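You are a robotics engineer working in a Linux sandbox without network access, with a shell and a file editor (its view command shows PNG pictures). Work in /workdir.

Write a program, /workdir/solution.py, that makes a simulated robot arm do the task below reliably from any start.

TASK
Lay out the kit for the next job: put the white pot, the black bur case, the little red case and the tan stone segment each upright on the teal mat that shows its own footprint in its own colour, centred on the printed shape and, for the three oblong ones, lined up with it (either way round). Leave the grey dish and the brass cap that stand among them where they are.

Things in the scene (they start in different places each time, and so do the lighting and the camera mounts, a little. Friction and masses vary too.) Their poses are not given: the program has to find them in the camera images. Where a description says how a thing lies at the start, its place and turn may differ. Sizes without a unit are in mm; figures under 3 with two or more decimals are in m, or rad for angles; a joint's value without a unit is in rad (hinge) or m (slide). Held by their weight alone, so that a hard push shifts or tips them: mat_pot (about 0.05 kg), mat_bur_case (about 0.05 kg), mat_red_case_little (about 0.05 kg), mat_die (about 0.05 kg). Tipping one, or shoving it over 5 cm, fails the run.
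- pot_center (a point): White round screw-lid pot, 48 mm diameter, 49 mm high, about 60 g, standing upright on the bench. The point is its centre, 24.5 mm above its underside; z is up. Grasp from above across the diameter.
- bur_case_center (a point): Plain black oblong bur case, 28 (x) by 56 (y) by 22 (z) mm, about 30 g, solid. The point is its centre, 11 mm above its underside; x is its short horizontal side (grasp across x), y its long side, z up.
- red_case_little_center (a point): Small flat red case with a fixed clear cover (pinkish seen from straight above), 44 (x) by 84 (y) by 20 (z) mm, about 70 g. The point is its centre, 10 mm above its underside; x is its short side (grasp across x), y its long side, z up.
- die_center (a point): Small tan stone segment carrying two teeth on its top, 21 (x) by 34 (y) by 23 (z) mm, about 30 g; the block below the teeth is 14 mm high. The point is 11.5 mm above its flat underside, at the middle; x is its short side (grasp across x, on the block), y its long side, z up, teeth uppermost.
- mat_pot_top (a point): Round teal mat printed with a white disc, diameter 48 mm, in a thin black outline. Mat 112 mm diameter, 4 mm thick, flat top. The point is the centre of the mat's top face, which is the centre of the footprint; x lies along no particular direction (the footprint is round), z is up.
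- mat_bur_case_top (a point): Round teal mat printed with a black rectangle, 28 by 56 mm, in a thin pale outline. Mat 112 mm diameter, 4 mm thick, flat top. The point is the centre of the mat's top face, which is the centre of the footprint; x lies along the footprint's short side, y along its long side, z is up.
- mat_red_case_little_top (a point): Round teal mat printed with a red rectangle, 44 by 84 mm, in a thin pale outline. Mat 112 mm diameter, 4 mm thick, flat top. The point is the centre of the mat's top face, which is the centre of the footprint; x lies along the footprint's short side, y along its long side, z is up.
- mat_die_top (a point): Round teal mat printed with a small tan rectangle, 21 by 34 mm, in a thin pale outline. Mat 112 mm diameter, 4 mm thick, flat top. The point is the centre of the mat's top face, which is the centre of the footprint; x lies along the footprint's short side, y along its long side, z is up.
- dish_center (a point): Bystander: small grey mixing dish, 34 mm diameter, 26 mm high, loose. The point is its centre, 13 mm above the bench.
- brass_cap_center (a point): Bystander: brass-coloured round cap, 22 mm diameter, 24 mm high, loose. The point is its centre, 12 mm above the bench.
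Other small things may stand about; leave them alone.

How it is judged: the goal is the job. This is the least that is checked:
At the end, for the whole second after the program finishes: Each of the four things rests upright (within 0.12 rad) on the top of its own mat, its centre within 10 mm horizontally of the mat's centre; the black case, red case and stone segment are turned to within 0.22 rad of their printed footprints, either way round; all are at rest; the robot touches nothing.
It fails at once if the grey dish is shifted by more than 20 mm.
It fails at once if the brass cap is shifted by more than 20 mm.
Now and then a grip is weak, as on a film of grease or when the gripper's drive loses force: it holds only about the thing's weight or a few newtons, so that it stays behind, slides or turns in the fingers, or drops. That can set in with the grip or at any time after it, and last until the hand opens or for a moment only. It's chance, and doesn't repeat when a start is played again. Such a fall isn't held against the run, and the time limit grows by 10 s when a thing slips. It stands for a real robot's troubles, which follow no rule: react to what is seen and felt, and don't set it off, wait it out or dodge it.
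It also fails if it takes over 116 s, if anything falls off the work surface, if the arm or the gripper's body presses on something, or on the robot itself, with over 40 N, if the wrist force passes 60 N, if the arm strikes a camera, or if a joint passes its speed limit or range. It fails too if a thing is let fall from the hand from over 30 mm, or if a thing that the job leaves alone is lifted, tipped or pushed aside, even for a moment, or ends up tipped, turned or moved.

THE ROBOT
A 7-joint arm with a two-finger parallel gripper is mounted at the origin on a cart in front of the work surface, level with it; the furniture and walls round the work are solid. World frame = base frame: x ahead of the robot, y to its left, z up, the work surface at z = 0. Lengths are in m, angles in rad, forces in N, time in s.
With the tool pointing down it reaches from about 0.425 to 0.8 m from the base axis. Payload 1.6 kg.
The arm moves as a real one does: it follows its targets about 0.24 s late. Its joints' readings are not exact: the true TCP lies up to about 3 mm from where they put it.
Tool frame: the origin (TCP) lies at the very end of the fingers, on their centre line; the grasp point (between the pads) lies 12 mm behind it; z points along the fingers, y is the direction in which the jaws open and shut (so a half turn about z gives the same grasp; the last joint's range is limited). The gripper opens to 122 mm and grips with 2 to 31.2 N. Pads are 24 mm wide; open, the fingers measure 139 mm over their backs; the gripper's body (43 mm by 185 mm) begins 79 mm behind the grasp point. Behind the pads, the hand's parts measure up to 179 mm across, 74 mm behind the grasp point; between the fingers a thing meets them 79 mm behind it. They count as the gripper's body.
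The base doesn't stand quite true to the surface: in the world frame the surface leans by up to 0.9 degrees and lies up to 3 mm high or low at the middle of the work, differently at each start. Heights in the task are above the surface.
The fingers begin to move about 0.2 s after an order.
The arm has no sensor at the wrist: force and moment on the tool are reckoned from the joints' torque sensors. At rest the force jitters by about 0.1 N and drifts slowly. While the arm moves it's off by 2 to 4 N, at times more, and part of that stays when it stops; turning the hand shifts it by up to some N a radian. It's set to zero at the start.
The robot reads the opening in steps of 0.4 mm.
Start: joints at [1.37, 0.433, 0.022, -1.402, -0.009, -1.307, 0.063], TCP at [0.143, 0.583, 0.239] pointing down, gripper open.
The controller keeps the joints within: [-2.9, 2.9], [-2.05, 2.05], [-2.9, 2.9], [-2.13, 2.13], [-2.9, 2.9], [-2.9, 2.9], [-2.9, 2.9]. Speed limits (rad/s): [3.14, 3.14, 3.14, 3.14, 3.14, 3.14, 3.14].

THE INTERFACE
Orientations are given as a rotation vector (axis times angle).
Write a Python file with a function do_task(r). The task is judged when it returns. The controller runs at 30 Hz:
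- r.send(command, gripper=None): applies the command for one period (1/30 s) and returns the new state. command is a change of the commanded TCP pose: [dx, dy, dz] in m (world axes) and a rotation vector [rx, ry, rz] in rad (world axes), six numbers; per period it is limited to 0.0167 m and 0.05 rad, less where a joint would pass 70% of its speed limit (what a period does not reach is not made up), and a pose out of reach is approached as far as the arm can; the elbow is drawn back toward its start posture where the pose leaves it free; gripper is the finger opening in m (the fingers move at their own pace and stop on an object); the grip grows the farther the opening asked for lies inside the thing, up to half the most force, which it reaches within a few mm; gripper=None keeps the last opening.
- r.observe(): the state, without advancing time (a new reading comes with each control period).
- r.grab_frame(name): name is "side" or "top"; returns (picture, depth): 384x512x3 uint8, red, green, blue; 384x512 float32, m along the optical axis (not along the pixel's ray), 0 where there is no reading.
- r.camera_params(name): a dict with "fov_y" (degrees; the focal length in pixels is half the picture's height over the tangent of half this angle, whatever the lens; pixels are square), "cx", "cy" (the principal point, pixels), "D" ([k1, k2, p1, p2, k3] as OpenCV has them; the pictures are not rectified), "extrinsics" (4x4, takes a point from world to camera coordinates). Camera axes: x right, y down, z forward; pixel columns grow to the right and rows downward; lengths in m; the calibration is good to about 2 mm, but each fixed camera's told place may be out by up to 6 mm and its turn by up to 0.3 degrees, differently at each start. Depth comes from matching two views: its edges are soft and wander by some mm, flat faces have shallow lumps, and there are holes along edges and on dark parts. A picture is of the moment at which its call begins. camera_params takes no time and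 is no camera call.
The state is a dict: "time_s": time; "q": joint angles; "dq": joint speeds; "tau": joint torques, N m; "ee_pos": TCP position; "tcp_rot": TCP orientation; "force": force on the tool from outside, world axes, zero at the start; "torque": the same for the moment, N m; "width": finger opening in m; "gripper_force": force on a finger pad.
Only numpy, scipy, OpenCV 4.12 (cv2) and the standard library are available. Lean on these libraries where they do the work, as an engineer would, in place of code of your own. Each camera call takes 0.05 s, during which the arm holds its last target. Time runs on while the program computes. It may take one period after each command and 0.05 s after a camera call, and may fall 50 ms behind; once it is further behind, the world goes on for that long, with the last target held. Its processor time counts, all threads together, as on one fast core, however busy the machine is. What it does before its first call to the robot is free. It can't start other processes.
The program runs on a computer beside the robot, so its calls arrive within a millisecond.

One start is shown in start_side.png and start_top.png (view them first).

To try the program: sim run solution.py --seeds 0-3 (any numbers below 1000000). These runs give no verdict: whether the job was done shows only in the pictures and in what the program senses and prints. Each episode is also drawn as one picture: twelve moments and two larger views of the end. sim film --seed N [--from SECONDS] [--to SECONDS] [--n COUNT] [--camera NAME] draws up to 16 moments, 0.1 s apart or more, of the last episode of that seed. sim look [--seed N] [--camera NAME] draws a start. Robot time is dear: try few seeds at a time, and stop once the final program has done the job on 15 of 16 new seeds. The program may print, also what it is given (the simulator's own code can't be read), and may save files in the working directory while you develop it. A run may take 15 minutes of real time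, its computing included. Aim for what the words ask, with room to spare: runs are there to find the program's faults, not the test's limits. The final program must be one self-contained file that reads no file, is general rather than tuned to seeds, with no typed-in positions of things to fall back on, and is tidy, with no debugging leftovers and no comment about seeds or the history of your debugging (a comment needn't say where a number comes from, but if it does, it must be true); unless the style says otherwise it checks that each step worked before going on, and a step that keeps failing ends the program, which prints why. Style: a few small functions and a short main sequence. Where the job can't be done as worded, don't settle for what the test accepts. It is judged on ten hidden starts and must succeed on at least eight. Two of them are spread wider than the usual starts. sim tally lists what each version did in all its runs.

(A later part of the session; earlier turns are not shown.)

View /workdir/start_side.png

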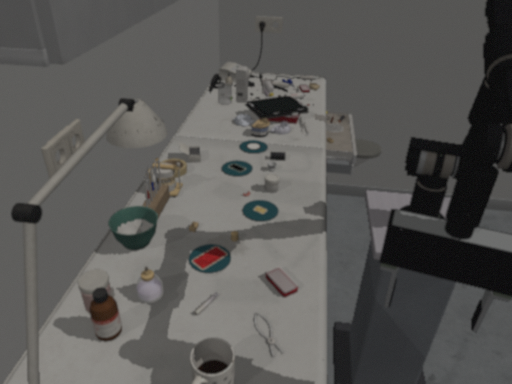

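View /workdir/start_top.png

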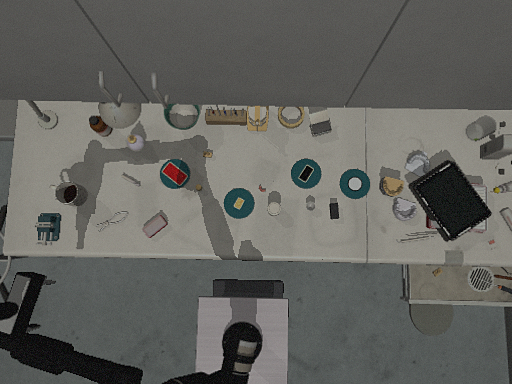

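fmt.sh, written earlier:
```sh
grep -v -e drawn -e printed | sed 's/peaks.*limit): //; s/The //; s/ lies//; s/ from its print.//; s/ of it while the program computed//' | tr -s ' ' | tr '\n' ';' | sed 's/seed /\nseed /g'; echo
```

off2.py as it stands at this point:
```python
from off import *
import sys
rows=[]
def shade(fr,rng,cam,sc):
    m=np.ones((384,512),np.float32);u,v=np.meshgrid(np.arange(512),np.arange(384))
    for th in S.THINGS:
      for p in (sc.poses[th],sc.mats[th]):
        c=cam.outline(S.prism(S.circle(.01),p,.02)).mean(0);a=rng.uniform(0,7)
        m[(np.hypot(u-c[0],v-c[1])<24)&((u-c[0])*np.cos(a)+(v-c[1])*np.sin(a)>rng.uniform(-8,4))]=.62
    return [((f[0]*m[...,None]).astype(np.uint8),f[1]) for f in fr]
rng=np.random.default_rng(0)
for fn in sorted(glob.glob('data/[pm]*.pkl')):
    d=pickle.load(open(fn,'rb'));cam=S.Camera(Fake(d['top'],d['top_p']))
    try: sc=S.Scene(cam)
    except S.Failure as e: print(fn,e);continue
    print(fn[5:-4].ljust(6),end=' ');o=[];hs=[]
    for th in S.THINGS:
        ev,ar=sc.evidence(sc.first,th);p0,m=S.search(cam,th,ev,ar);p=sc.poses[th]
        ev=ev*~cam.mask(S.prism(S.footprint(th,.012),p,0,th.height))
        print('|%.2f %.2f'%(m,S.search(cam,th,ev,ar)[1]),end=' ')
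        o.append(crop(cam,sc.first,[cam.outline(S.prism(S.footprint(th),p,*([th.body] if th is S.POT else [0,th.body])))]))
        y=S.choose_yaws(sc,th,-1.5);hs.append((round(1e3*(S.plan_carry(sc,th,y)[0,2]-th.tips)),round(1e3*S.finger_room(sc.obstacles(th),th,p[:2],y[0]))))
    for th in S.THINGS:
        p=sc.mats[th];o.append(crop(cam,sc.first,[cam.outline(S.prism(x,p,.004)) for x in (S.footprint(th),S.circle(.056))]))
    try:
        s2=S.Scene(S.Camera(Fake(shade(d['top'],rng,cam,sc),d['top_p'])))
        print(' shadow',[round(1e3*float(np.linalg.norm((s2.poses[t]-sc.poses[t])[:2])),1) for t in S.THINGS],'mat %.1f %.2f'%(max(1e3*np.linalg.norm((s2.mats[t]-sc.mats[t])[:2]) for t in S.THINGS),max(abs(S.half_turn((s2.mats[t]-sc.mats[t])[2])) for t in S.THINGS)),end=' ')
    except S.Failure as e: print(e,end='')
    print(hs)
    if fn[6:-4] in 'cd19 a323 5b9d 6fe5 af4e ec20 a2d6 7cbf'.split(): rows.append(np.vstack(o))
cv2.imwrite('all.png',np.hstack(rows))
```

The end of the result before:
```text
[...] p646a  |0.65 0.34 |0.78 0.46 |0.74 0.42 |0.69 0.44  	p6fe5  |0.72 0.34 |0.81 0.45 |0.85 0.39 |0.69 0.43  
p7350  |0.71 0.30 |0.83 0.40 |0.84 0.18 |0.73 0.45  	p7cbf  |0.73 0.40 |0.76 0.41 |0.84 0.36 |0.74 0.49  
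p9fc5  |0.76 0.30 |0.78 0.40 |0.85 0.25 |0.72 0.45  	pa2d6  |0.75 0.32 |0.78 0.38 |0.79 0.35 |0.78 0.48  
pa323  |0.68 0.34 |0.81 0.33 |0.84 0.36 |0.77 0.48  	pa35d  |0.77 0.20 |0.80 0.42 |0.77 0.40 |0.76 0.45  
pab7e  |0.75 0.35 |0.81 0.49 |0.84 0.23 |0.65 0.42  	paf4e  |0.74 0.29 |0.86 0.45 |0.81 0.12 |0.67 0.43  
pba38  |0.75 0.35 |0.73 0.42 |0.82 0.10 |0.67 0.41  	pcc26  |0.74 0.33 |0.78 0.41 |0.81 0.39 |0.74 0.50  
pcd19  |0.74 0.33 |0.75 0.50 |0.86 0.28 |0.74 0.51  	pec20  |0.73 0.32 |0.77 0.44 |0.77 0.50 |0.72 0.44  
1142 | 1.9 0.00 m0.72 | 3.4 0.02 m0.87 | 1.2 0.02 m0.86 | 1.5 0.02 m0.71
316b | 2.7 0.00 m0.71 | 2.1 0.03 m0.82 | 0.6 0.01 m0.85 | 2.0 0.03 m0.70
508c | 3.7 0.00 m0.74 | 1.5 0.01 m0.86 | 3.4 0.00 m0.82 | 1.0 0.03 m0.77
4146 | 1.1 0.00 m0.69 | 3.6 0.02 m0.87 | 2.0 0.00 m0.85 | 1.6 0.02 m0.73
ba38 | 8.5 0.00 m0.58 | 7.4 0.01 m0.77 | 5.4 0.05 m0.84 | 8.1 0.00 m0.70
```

```bash
cd /workdir; mkdir -p data2; cat > scr.txt <<'E'

def do_task(r):
    import pickle,hashlib
    p=r.camera_params('top');n=hashlib.md5(p['extrinsics'].tobytes()).hexdigest()[:4]
    pickle.dump(dict(top=[r.grab_frame('top') for i in range(6)],top_p=p),open('data2/p%s.pkl'%n,'wb'))
E
cat scr.txt > scr.py; sim run scr.py --seeds 500-523 | tail -1
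sed "s#data/\[pm\]#data2/[pm]#; s/if fn\[6:-4\] in .*split(): //; s/np.hstack(rows))/np.vstack([np.hstack(rows[:12]),np.hstack(rows[12:])]))/" off2.py > off3.py; python3 off3.py | sed 's/shadow.*mat [0-9. ]*//'
```

View /workdir/all.png

```text
24 run
/p1888 |0.74 0.41 |0.76 0.37 |0.81 0.26 |0.74 0.39  [(30, 35), (30, 37), (30, 26), (30, 35)]
/p1b20 |0.77 0.32 |0.74 0.49 |0.83 0.31 |0.70 0.46  [(30, 82), (46, 91), (30, 52), (30, 60)]
/p22d7 |0.75 0.41 |0.81 0.35 |0.84 0.40 |0.73 0.42  [(30, 69), (30, 62), (30, 72), (30, 86)]
/p28a2 |0.75 0.30 |0.79 0.56 |0.75 0.51 |0.71 0.42  [(30, 47), (38, 39), (30, 51), (30, 77)]
/p2af9 |0.76 0.35 |0.82 0.45 |0.85 0.28 |0.72 0.48  [(30, 71), (41, 73), (30, 76), (30, 72)]
/p352f |0.73 0.27 |0.83 0.45 |0.86 0.36 |0.76 0.44  [(30, 61), (30, 85), (46, 47), (30, 67)]
/p44dc |0.77 0.33 |0.80 0.35 |0.84 0.37 |0.76 0.45  [(30, 83), (30, 117), (30, 36), (30, 95)]
/p5a20 |0.72 0.41 |0.75 0.43 |0.83 0.06 |0.71 0.43  [(30, 46), (30, 75), (30, 45), (30, 98)]
/p6a44 |0.81 0.27 |0.82 0.45 |0.85 0.28 |0.71 0.50  [(30, 44), (30, 119), (51, 89), (30, 92)]
/p8097 |0.74 0.38 |0.78 0.45 |0.81 0.26 |0.75 0.44  [(40, 76), (30, 119), (30, 68), (64, 33)]
/p8712 |0.72 0.37 |0.71 0.45 |0.78 0.40 |0.71 0.49  [(30, 59), (30, 76), (30, 52), (30, 70)]
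/p8ed9 |0.75 0.30 |0.81 0.37 |0.83 0.31 |0.73 0.43  [(30, 33), (30, 16), (45, 48), (30, 57)]
/p993c |0.74 0.37 |0.78 0.45 |0.79 0.45 |0.75 0.44  [(45, 90), (30, 82), (30, 99), (30, 57)]
/p9a26 |0.75 0.38 |0.80 0.41 |0.61 0.30 |0.76 0.44  [(39, 40), (30, 34), (30, 63), (30, 72)]
/p9c24 |0.76 0.22 |0.78 0.42 |0.88 0.33 |0.75 0.47  [(30, 59), (30, 73), (30, 44), (43, 208)]
/pbe39 |0.72 0.33 |0.80 0.43 |0.82 0.22 |0.76 0.48  [(30, 160), (30, 7), (30, 29), (30, 67)]
/pc3c5 |0.75 0.32 |0.80 0.44 |0.82 0.37 |0.71 0.43  [(30, 46), (30, 70), (54, 11), (30, 40)]
/pce8d |0.76 0.32 |0.79 0.34 |0.86 0.31 |0.73 0.51  [(30, 37), (30, 79), (72, 14), (30, 90)]
/pd091 |0.75 0.30 |0.78 0.53 |0.82 0.53 |0.69 0.45  [(40, 54), (30, 57), (30, 77), (30, 66)]
/pd8a7 |0.71 0.34 |0.81 0.37 |0.80 0.36 |0.72 0.46  [(30, 91), (30, 17), (30, 69), (30, 87)]
/pe1f4 |0.73 0.40 |0.78 0.43 |0.77 0.38 |0.71 0.44  [(30, 76), (30, 17), (72, 77), (30, 57)]
/pe6ed |0.77 0.40 |0.76 0.50 |0.83 0.41 |0.78 0.52  [(30, 65), (30, 96), (72, 70), (30, 66)]
/ped9d |0.74 0.18 |0.79 0.46 |0.86 0.30 |0.75 0.48  [(45, 126), (30, 75), (30, 110), (30, 91)]
/pf4f3 |0.76 0.34 |0.79 0.39 |0.77 0.39 |0.69 0.50  [(30, 78), (30, 70), (30, 63), (30, 68)]
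```

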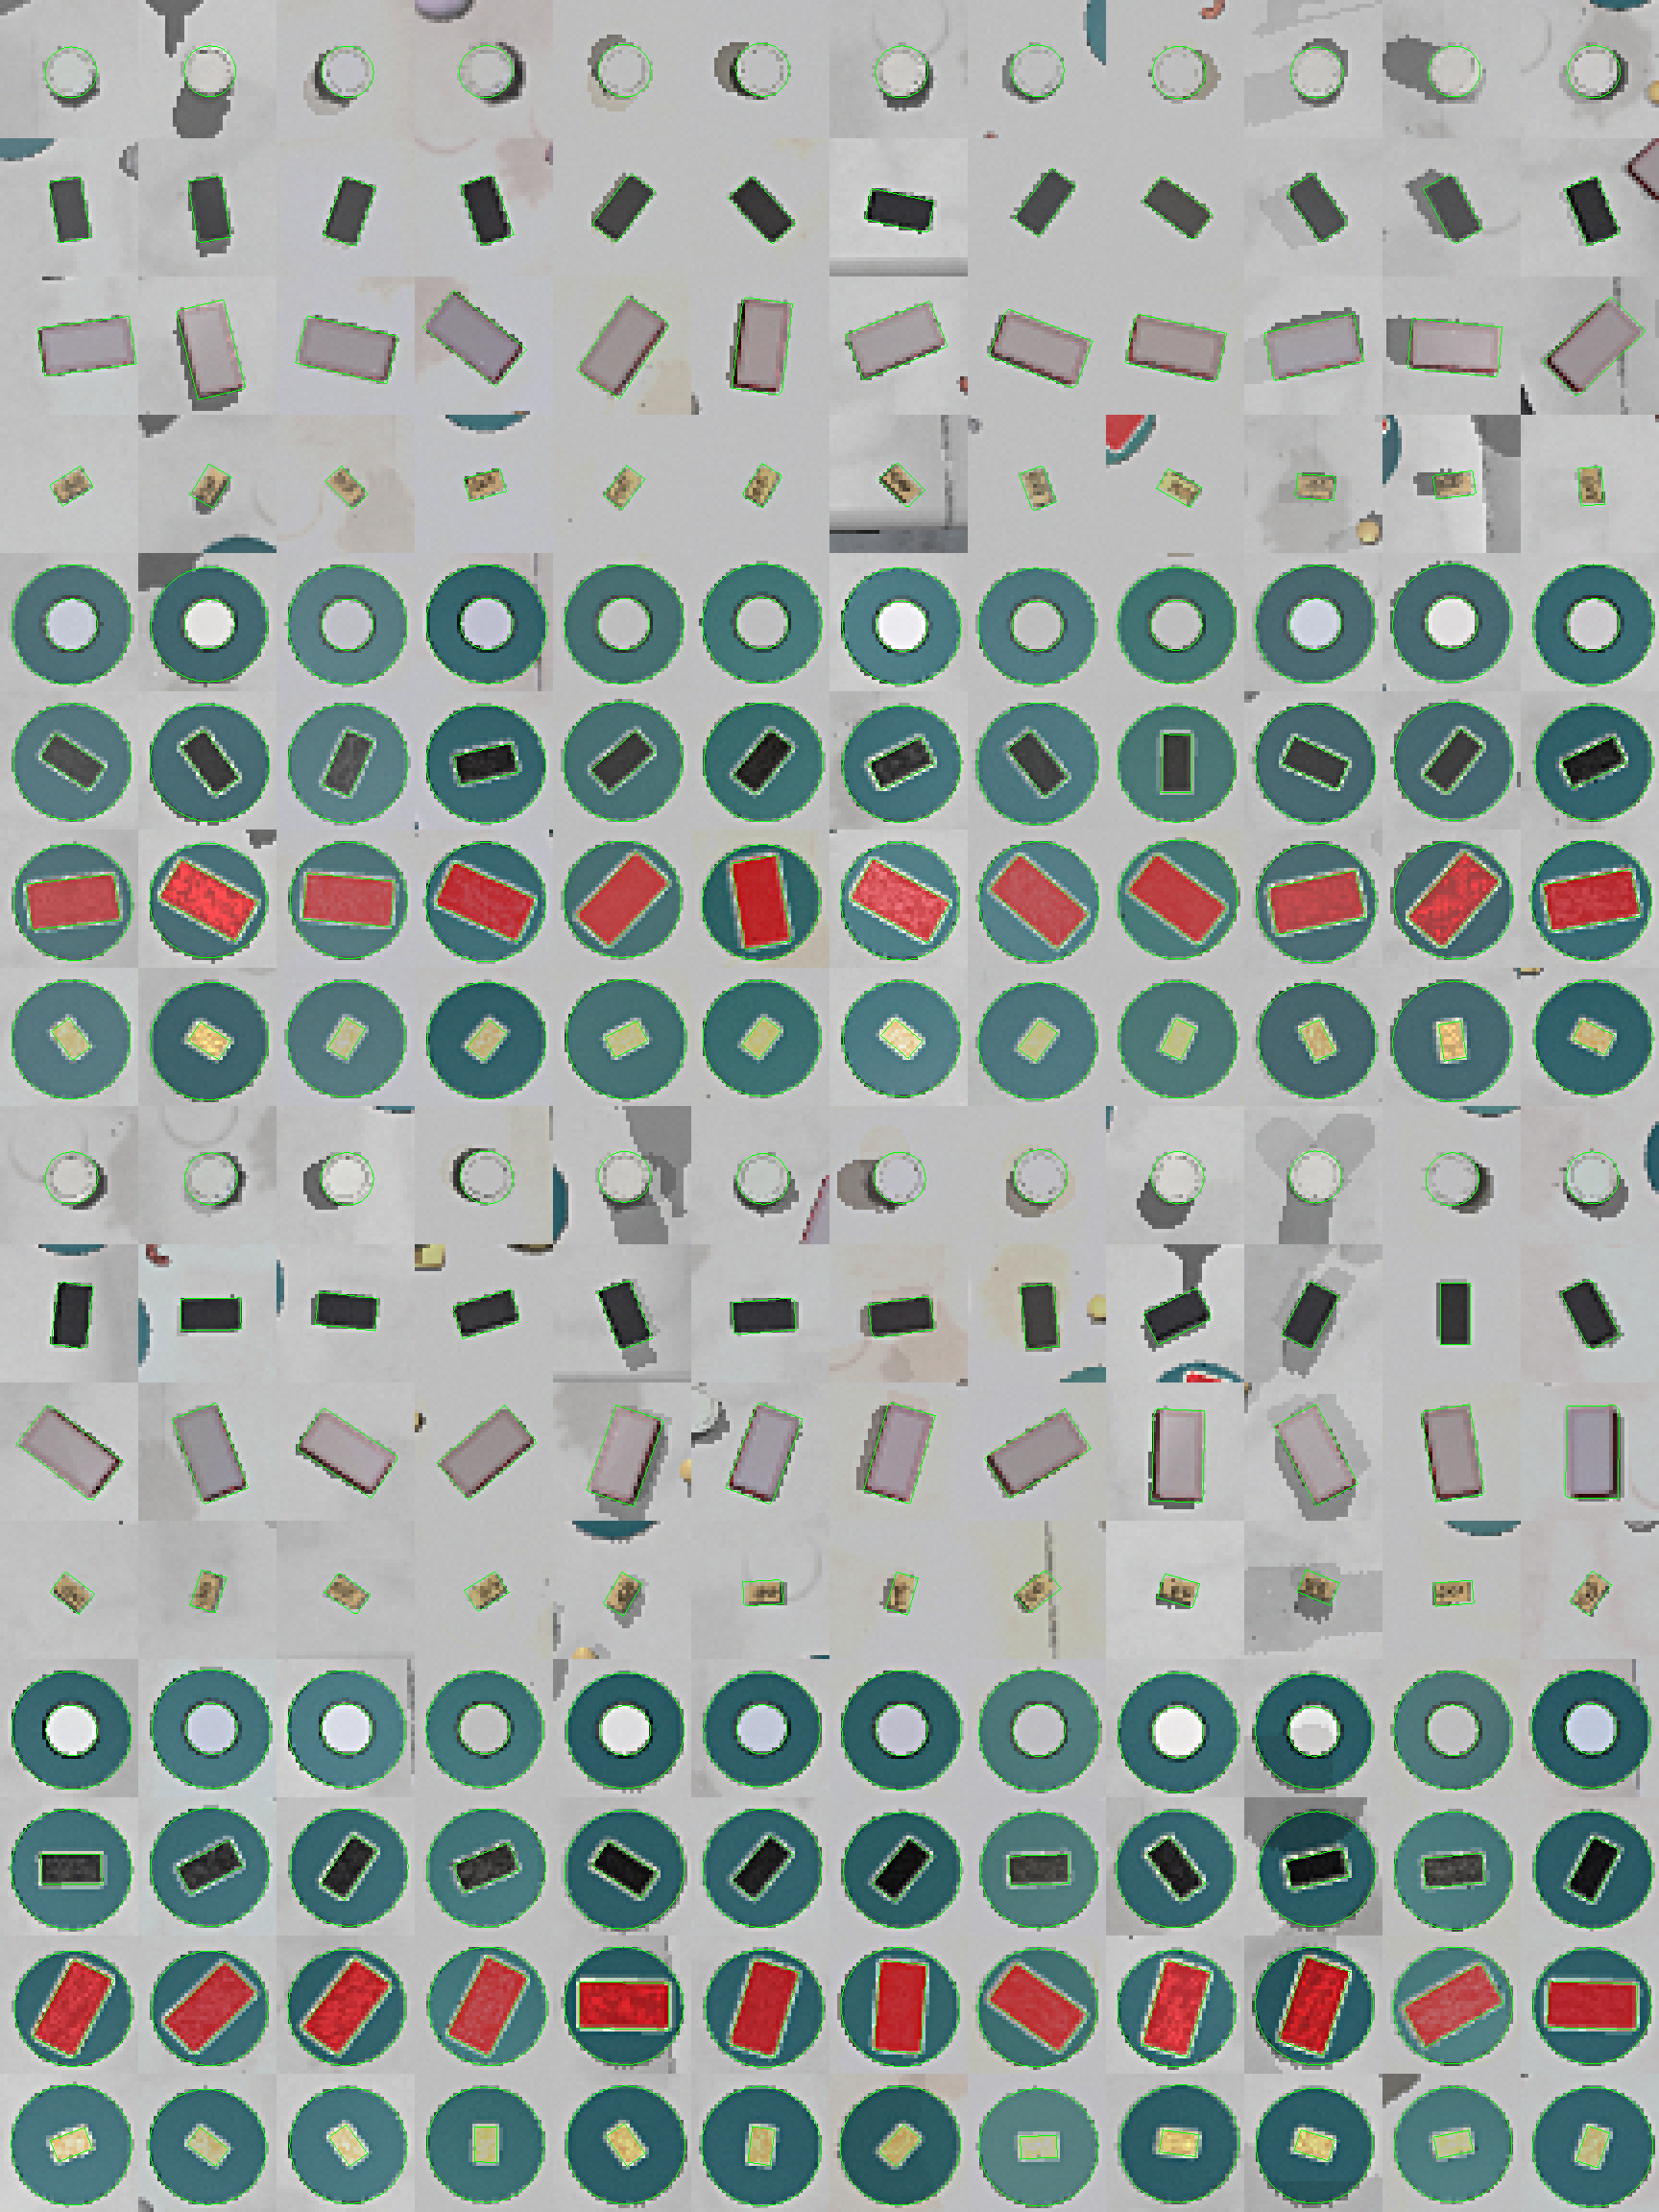

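```bash
cd /workdir; sim run solution.py --seeds 400-407 | bash fmt.sh
```

```text

seed 400: ran (76.36 s, 2.19 s); {'wrist_N': 9.23, 'joint_speed': 0.37}; 30 s: white pot placed; 43 s: stone segment placed; 55 s: bur case placed; 68 s: red case placed; white pot 1.7 mm and 0.00 rad; bur case 1.6 mm and 0.01 rad; red case 1.3 mm and 0.00 rad; stone segment 0.6 mm and 0.02 rad;
seed 401: ran (74.25 s, 2.15 s); {'wrist_N': 10.71, 'joint_speed': 0.4}; 26 s: white pot placed; 40 s: red case placed; 53 s: stone segment placed; 66 s: bur case placed; white pot 0.4 mm and 0.00 rad; bur case 1.6 mm and 0.01 rad; red case 1.6 mm and 0.01 rad; stone segment 0.7 mm and 0.02 rad;
seed 402: ran (74.62 s, 2.12 s); {'wrist_N': 8.98, 'joint_speed': 0.39}; 26 s: bur case placed; 41 s: stone segment placed; 54 s: white pot placed; 67 s: red case placed; white pot 3.3 mm and 0.00 rad; bur case 3.7 mm and 0.03 rad; red case 2.0 mm and 0.00 rad; stone segment 1.8 mm and 0.02 rad;
seed 403: ran (92.99 s, 3.09 s); {'wrist_N': 12.18, 'joint_speed': 0.37}; 25 s: red case placed; 39 s: stone segment placed; 53 s: bur case placed; 67 s: white pot placed; 85 s: bur case placed; white pot 2.8 mm and 0.00 rad; bur case 1.3 mm and 0.01 rad; red case 2.7 mm and 0.03 rad; stone segment 0.6 mm and 0.05 rad;
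seed 404: ran (72.31 s, 2.11 s); {'wrist_N': 9.15, 'joint_speed': 0.36}; 25 s: white pot placed; 39 s: stone segment placed; 52 s: bur case placed; 66 s: red case placed; white pot 3.1 mm and 0.00 rad; bur case 2.6 mm and 0.01 rad; red case 1.0 mm and 0.01 rad; stone segment 1.1 mm and 0.01 rad;
seed 405: ran (74.52 s, 2.12 s); {'wrist_N': 8.82, 'joint_speed': 0.36}; 30 s: red case placed; 42 s: white pot placed; 53 s: stone segment placed; 66 s: bur case placed; white pot 0.9 mm and 0.00 rad; bur case 2.5 mm and 0.00 rad; red case 2.5 mm and 0.01 rad; stone segment 1.1 mm and 0.01 rad;
seed 406: ran (74.68 s, 2.04 s); {'wrist_N': 10.73, 'joint_speed': 0.37}; 27 s: white pot placed; 40 s: bur case placed; 51 s: red case placed; 66 s: stone segment placed; white pot 0.8 mm and 0.00 rad; bur case 0.7 mm and 0.02 rad; red case 1.0 mm and 0.00 rad; stone segment 0.7 mm and 0.04 rad;
seed 407: ran (95.33 s, 4.1 s); {'wrist_N': 9.48, 'joint_speed': 0.38}; 23 s: white pot slipped; 36 s: bur case slipped; 56 s: bur case placed; 66 s: white pot placed; 77 s: stone segment placed; 89 s: red case placed; white pot 0.7 mm and 0.00 rad; bur case 1.3 mm and 0.01 rad; red case 0.2 mm and 0.00 rad; stone segment 1.1 mm and 0.02 rad;8 run;
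```

```bash
cd /workdir; sim run solution.py --seeds 408-415 | bash fmt.sh; sim tally | tail -5
python3 - <<'E'
import cv2,glob,numpy as np
o=[]
for s in range(400,416):
    im=cv2.imread(glob.glob(f'pics/film_*_{s}.png')[0]);q=cv2.resize(im[830:1040,770:1010],None,fx=1.9,fy=1.9,interpolation=cv2.INTER_CUBIC);cv2.putText(q,str(s),(5,20),0,.7,(0,0,255),2);o.append(q)
cv2.imwrite('all.png',np.vstack([np.hstack(o[i:i+4]) for i in range(0,16,4)]))
E
grep -n -i 'seed\|dbg\|debug\|open(' solution.py
```

View /workdir/all.png

```text

seed 408: ran (81.32 s, 2.18 s); {'wrist_N': 10.62, 'joint_speed': 0.36}; 28 s: red case placed; 42 s: bur case placed; 55 s: white pot placed; 71 s: stone segment placed; white pot 1.0 mm and 0.00 rad; bur case 2.4 mm and 0.03 rad; red case 1.9 mm and 0.00 rad; stone segment 1.2 mm and 0.00 rad;
seed 409: ran (67.76 s, 2.09 s); {'wrist_N': 8.97, 'joint_speed': 0.39}; 24 s: white pot placed; 35 s: bur case placed; 48 s: stone segment placed; 60 s: red case placed; white pot 0.5 mm and 0.00 rad; bur case 1.4 mm and 0.00 rad; red case 3.3 mm and 0.01 rad; stone segment 1.9 mm and 0.03 rad;
seed 410: ran (69.59 s, 2.02 s); {'wrist_N': 10.74, 'joint_speed': 0.31}; 28 s: stone segment placed; 39 s: bur case placed; 50 s: red case placed; 64 s: white pot placed; white pot 2.1 mm and 0.00 rad; bur case 1.0 mm and 0.00 rad; red case 1.1 mm and 0.00 rad; stone segment 0.9 mm and 0.00 rad;
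seed 411: ran (69.7 s, 2.0 s); {'wrist_N': 8.96, 'joint_speed': 0.34}; 25 s: white pot placed; 37 s: stone segment placed; 48 s: red case placed; 61 s: bur case placed; white pot 2.1 mm and 0.00 rad; bur case 0.0 mm and 0.00 rad; red case 1.6 mm and 0.02 rad; stone segment 1.4 mm and 0.01 rad;
seed 412: ran (70.85 s, 2.12 s); {'wrist_N': 10.92, 'joint_speed': 0.33}; 25 s: white pot placed; 41 s: stone segment placed; 53 s: bur case placed; 64 s: red case placed; white pot 2.7 mm and 0.00 rad; bur case 2.1 mm and 0.01 rad; red case 1.6 mm and 0.00 rad; stone segment 0.7 mm and 0.01 rad;
seed 413: ran (67.33 s, 2.06 s); {'wrist_N': 8.22, 'joint_speed': 0.27}; 26 s: stone segment placed; 37 s: bur case placed; 49 s: white pot placed; 61 s: red case placed; white pot 3.1 mm and 0.00 rad; bur case 0.6 mm and 0.01 rad; red case 1.9 mm and 0.01 rad; stone segment 0.3 mm and 0.04 rad;
seed 414: ran (71.64 s, 2.01 s); {'wrist_N': 8.82, 'joint_speed': 0.31}; 27 s: stone segment placed; 42 s: white pot placed; 52 s: bur case placed; 65 s: red case placed; white pot 4.2 mm and 0.00 rad; bur case 0.3 mm and 0.01 rad; red case 1.1 mm and 0.00 rad; stone segment 1.2 mm and 0.04 rad;
seed 415: ran (69.96 s, 2.06 s); {'wrist_N': 9.7, 'joint_speed': 0.3}; 26 s: bur case placed; 36 s: white pot placed; 47 s: stone segment placed; 62 s: red case placed; white pot 1.6 mm and 0.00 rad; bur case 2.3 mm and 0.02 rad; red case 2.9 mm and 0.00 rad; stone segment 1.6 mm and 0.02 rad;8 run;
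version 12, solution.py: 16 runs, on seeds 200-215; peak wrist force 32 N, highest fall 6 mm, largest shift of a thing to be left alone 0 mm
version 13, dev.py: 2 runs, on seeds 212,215; peak wrist force 12 N, highest fall 0 mm, largest shift of a thing to be left alone 0 mm
version 14, solution.py: 8 runs, on seeds 300-307; peak wrist force 13 N, highest fall 0 mm, largest shift of a thing to be left alone 0 mm
version 15, scr.py: 24 runs, on seeds 500-523; peak wrist force 2 N, highest fall 0 mm, largest shift of a thing to be left alone 0 mm
version 16, solution.py as it stands: 16 runs, on seeds 400-415; peak wrist force 12 N, highest fall 0 mm, largest shift of a thing to be left alone 0 mm
```

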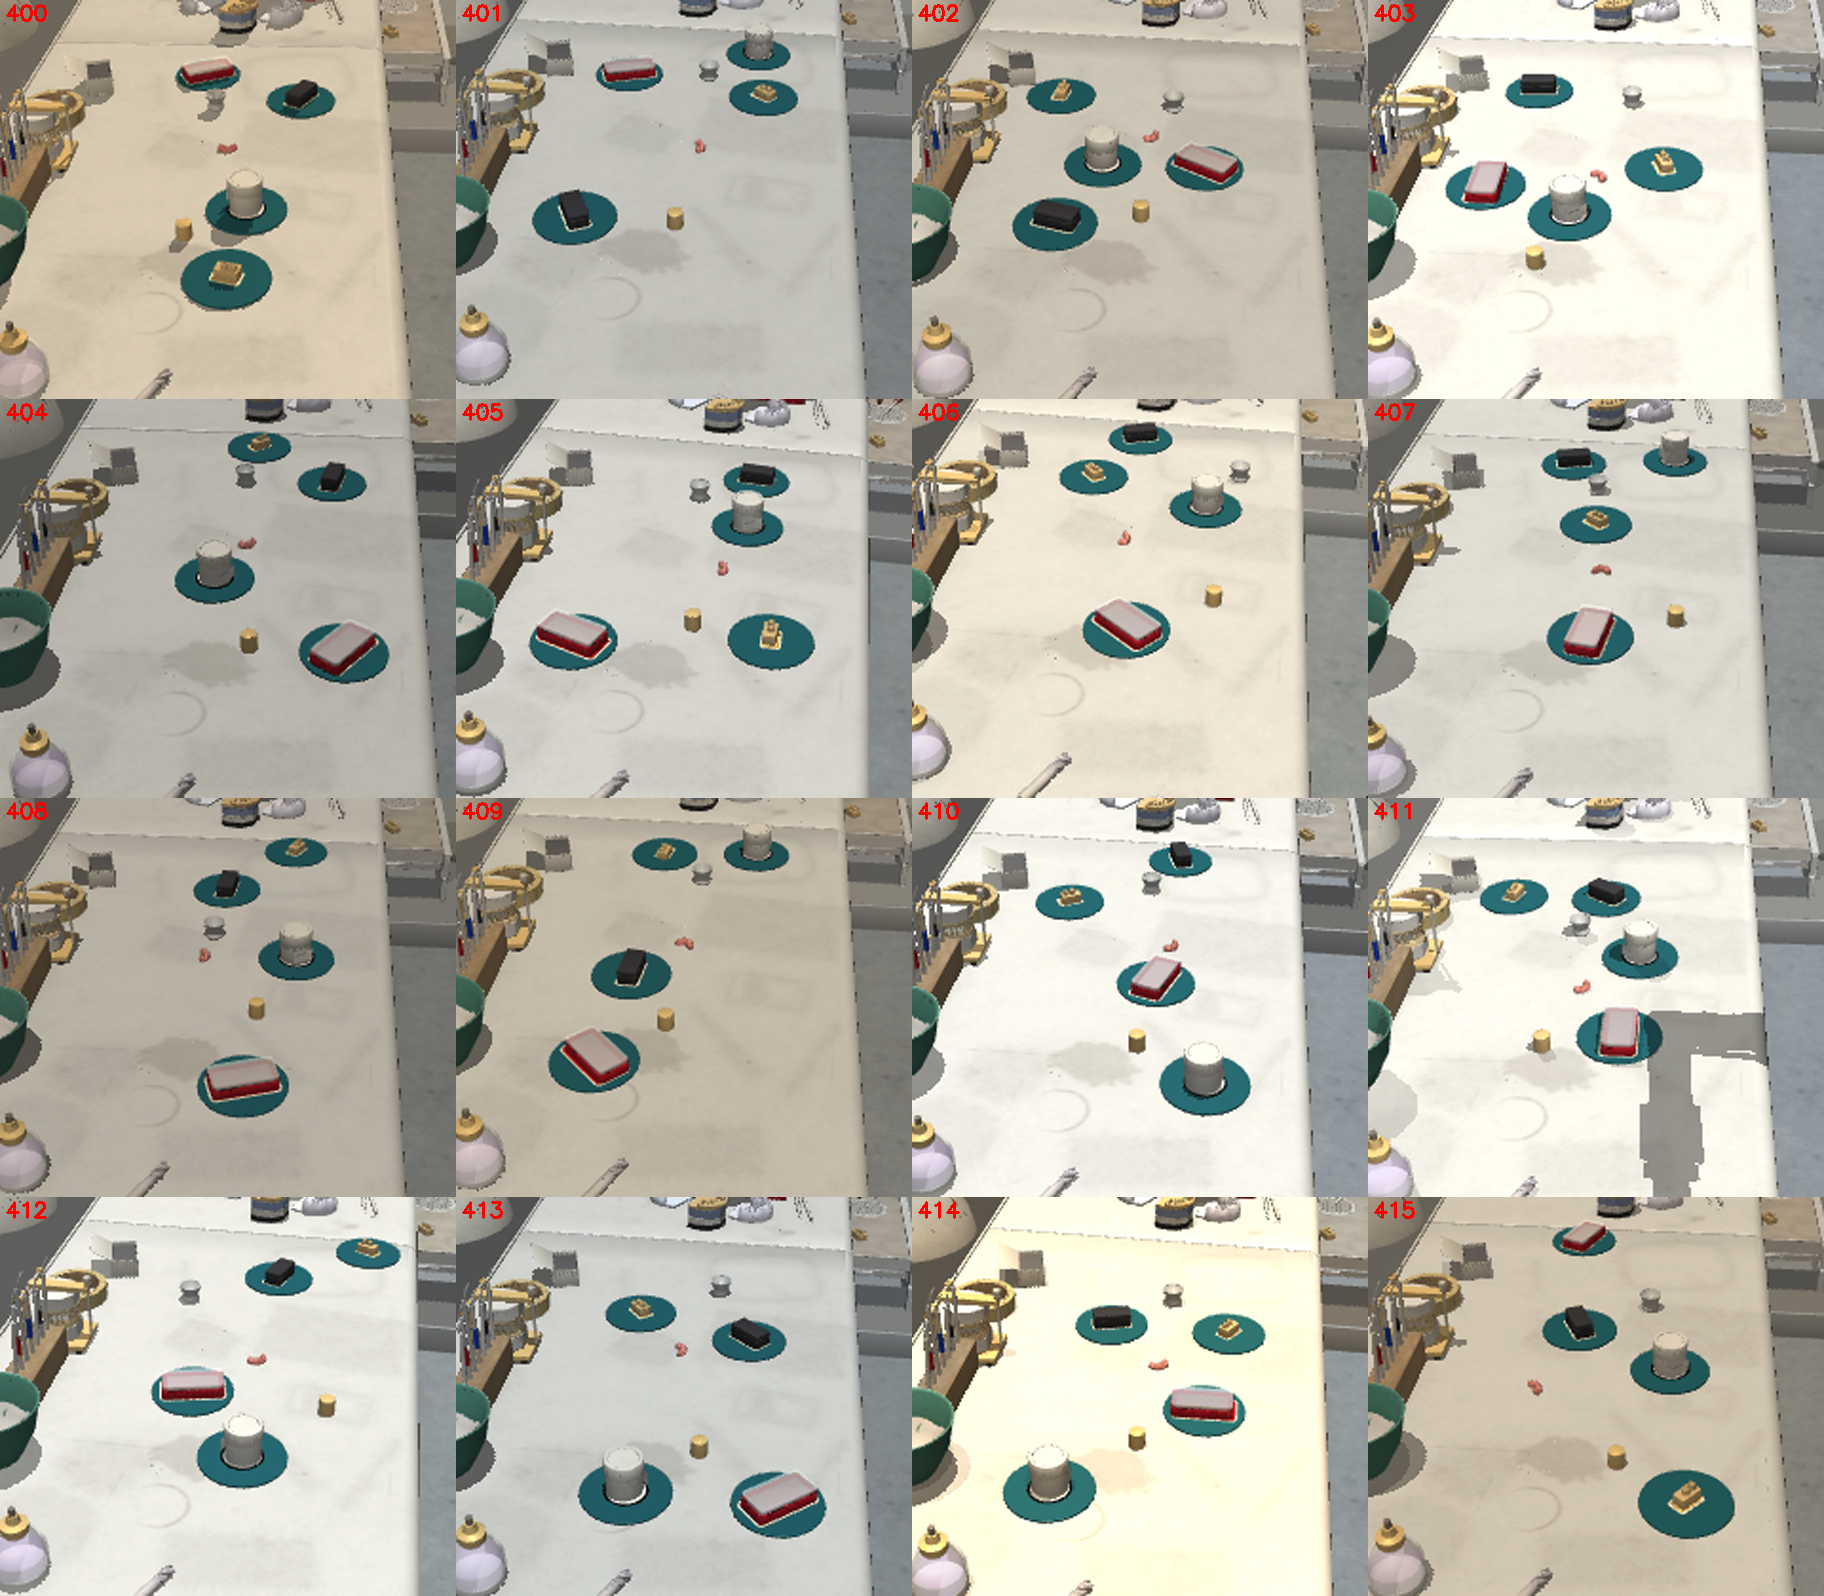

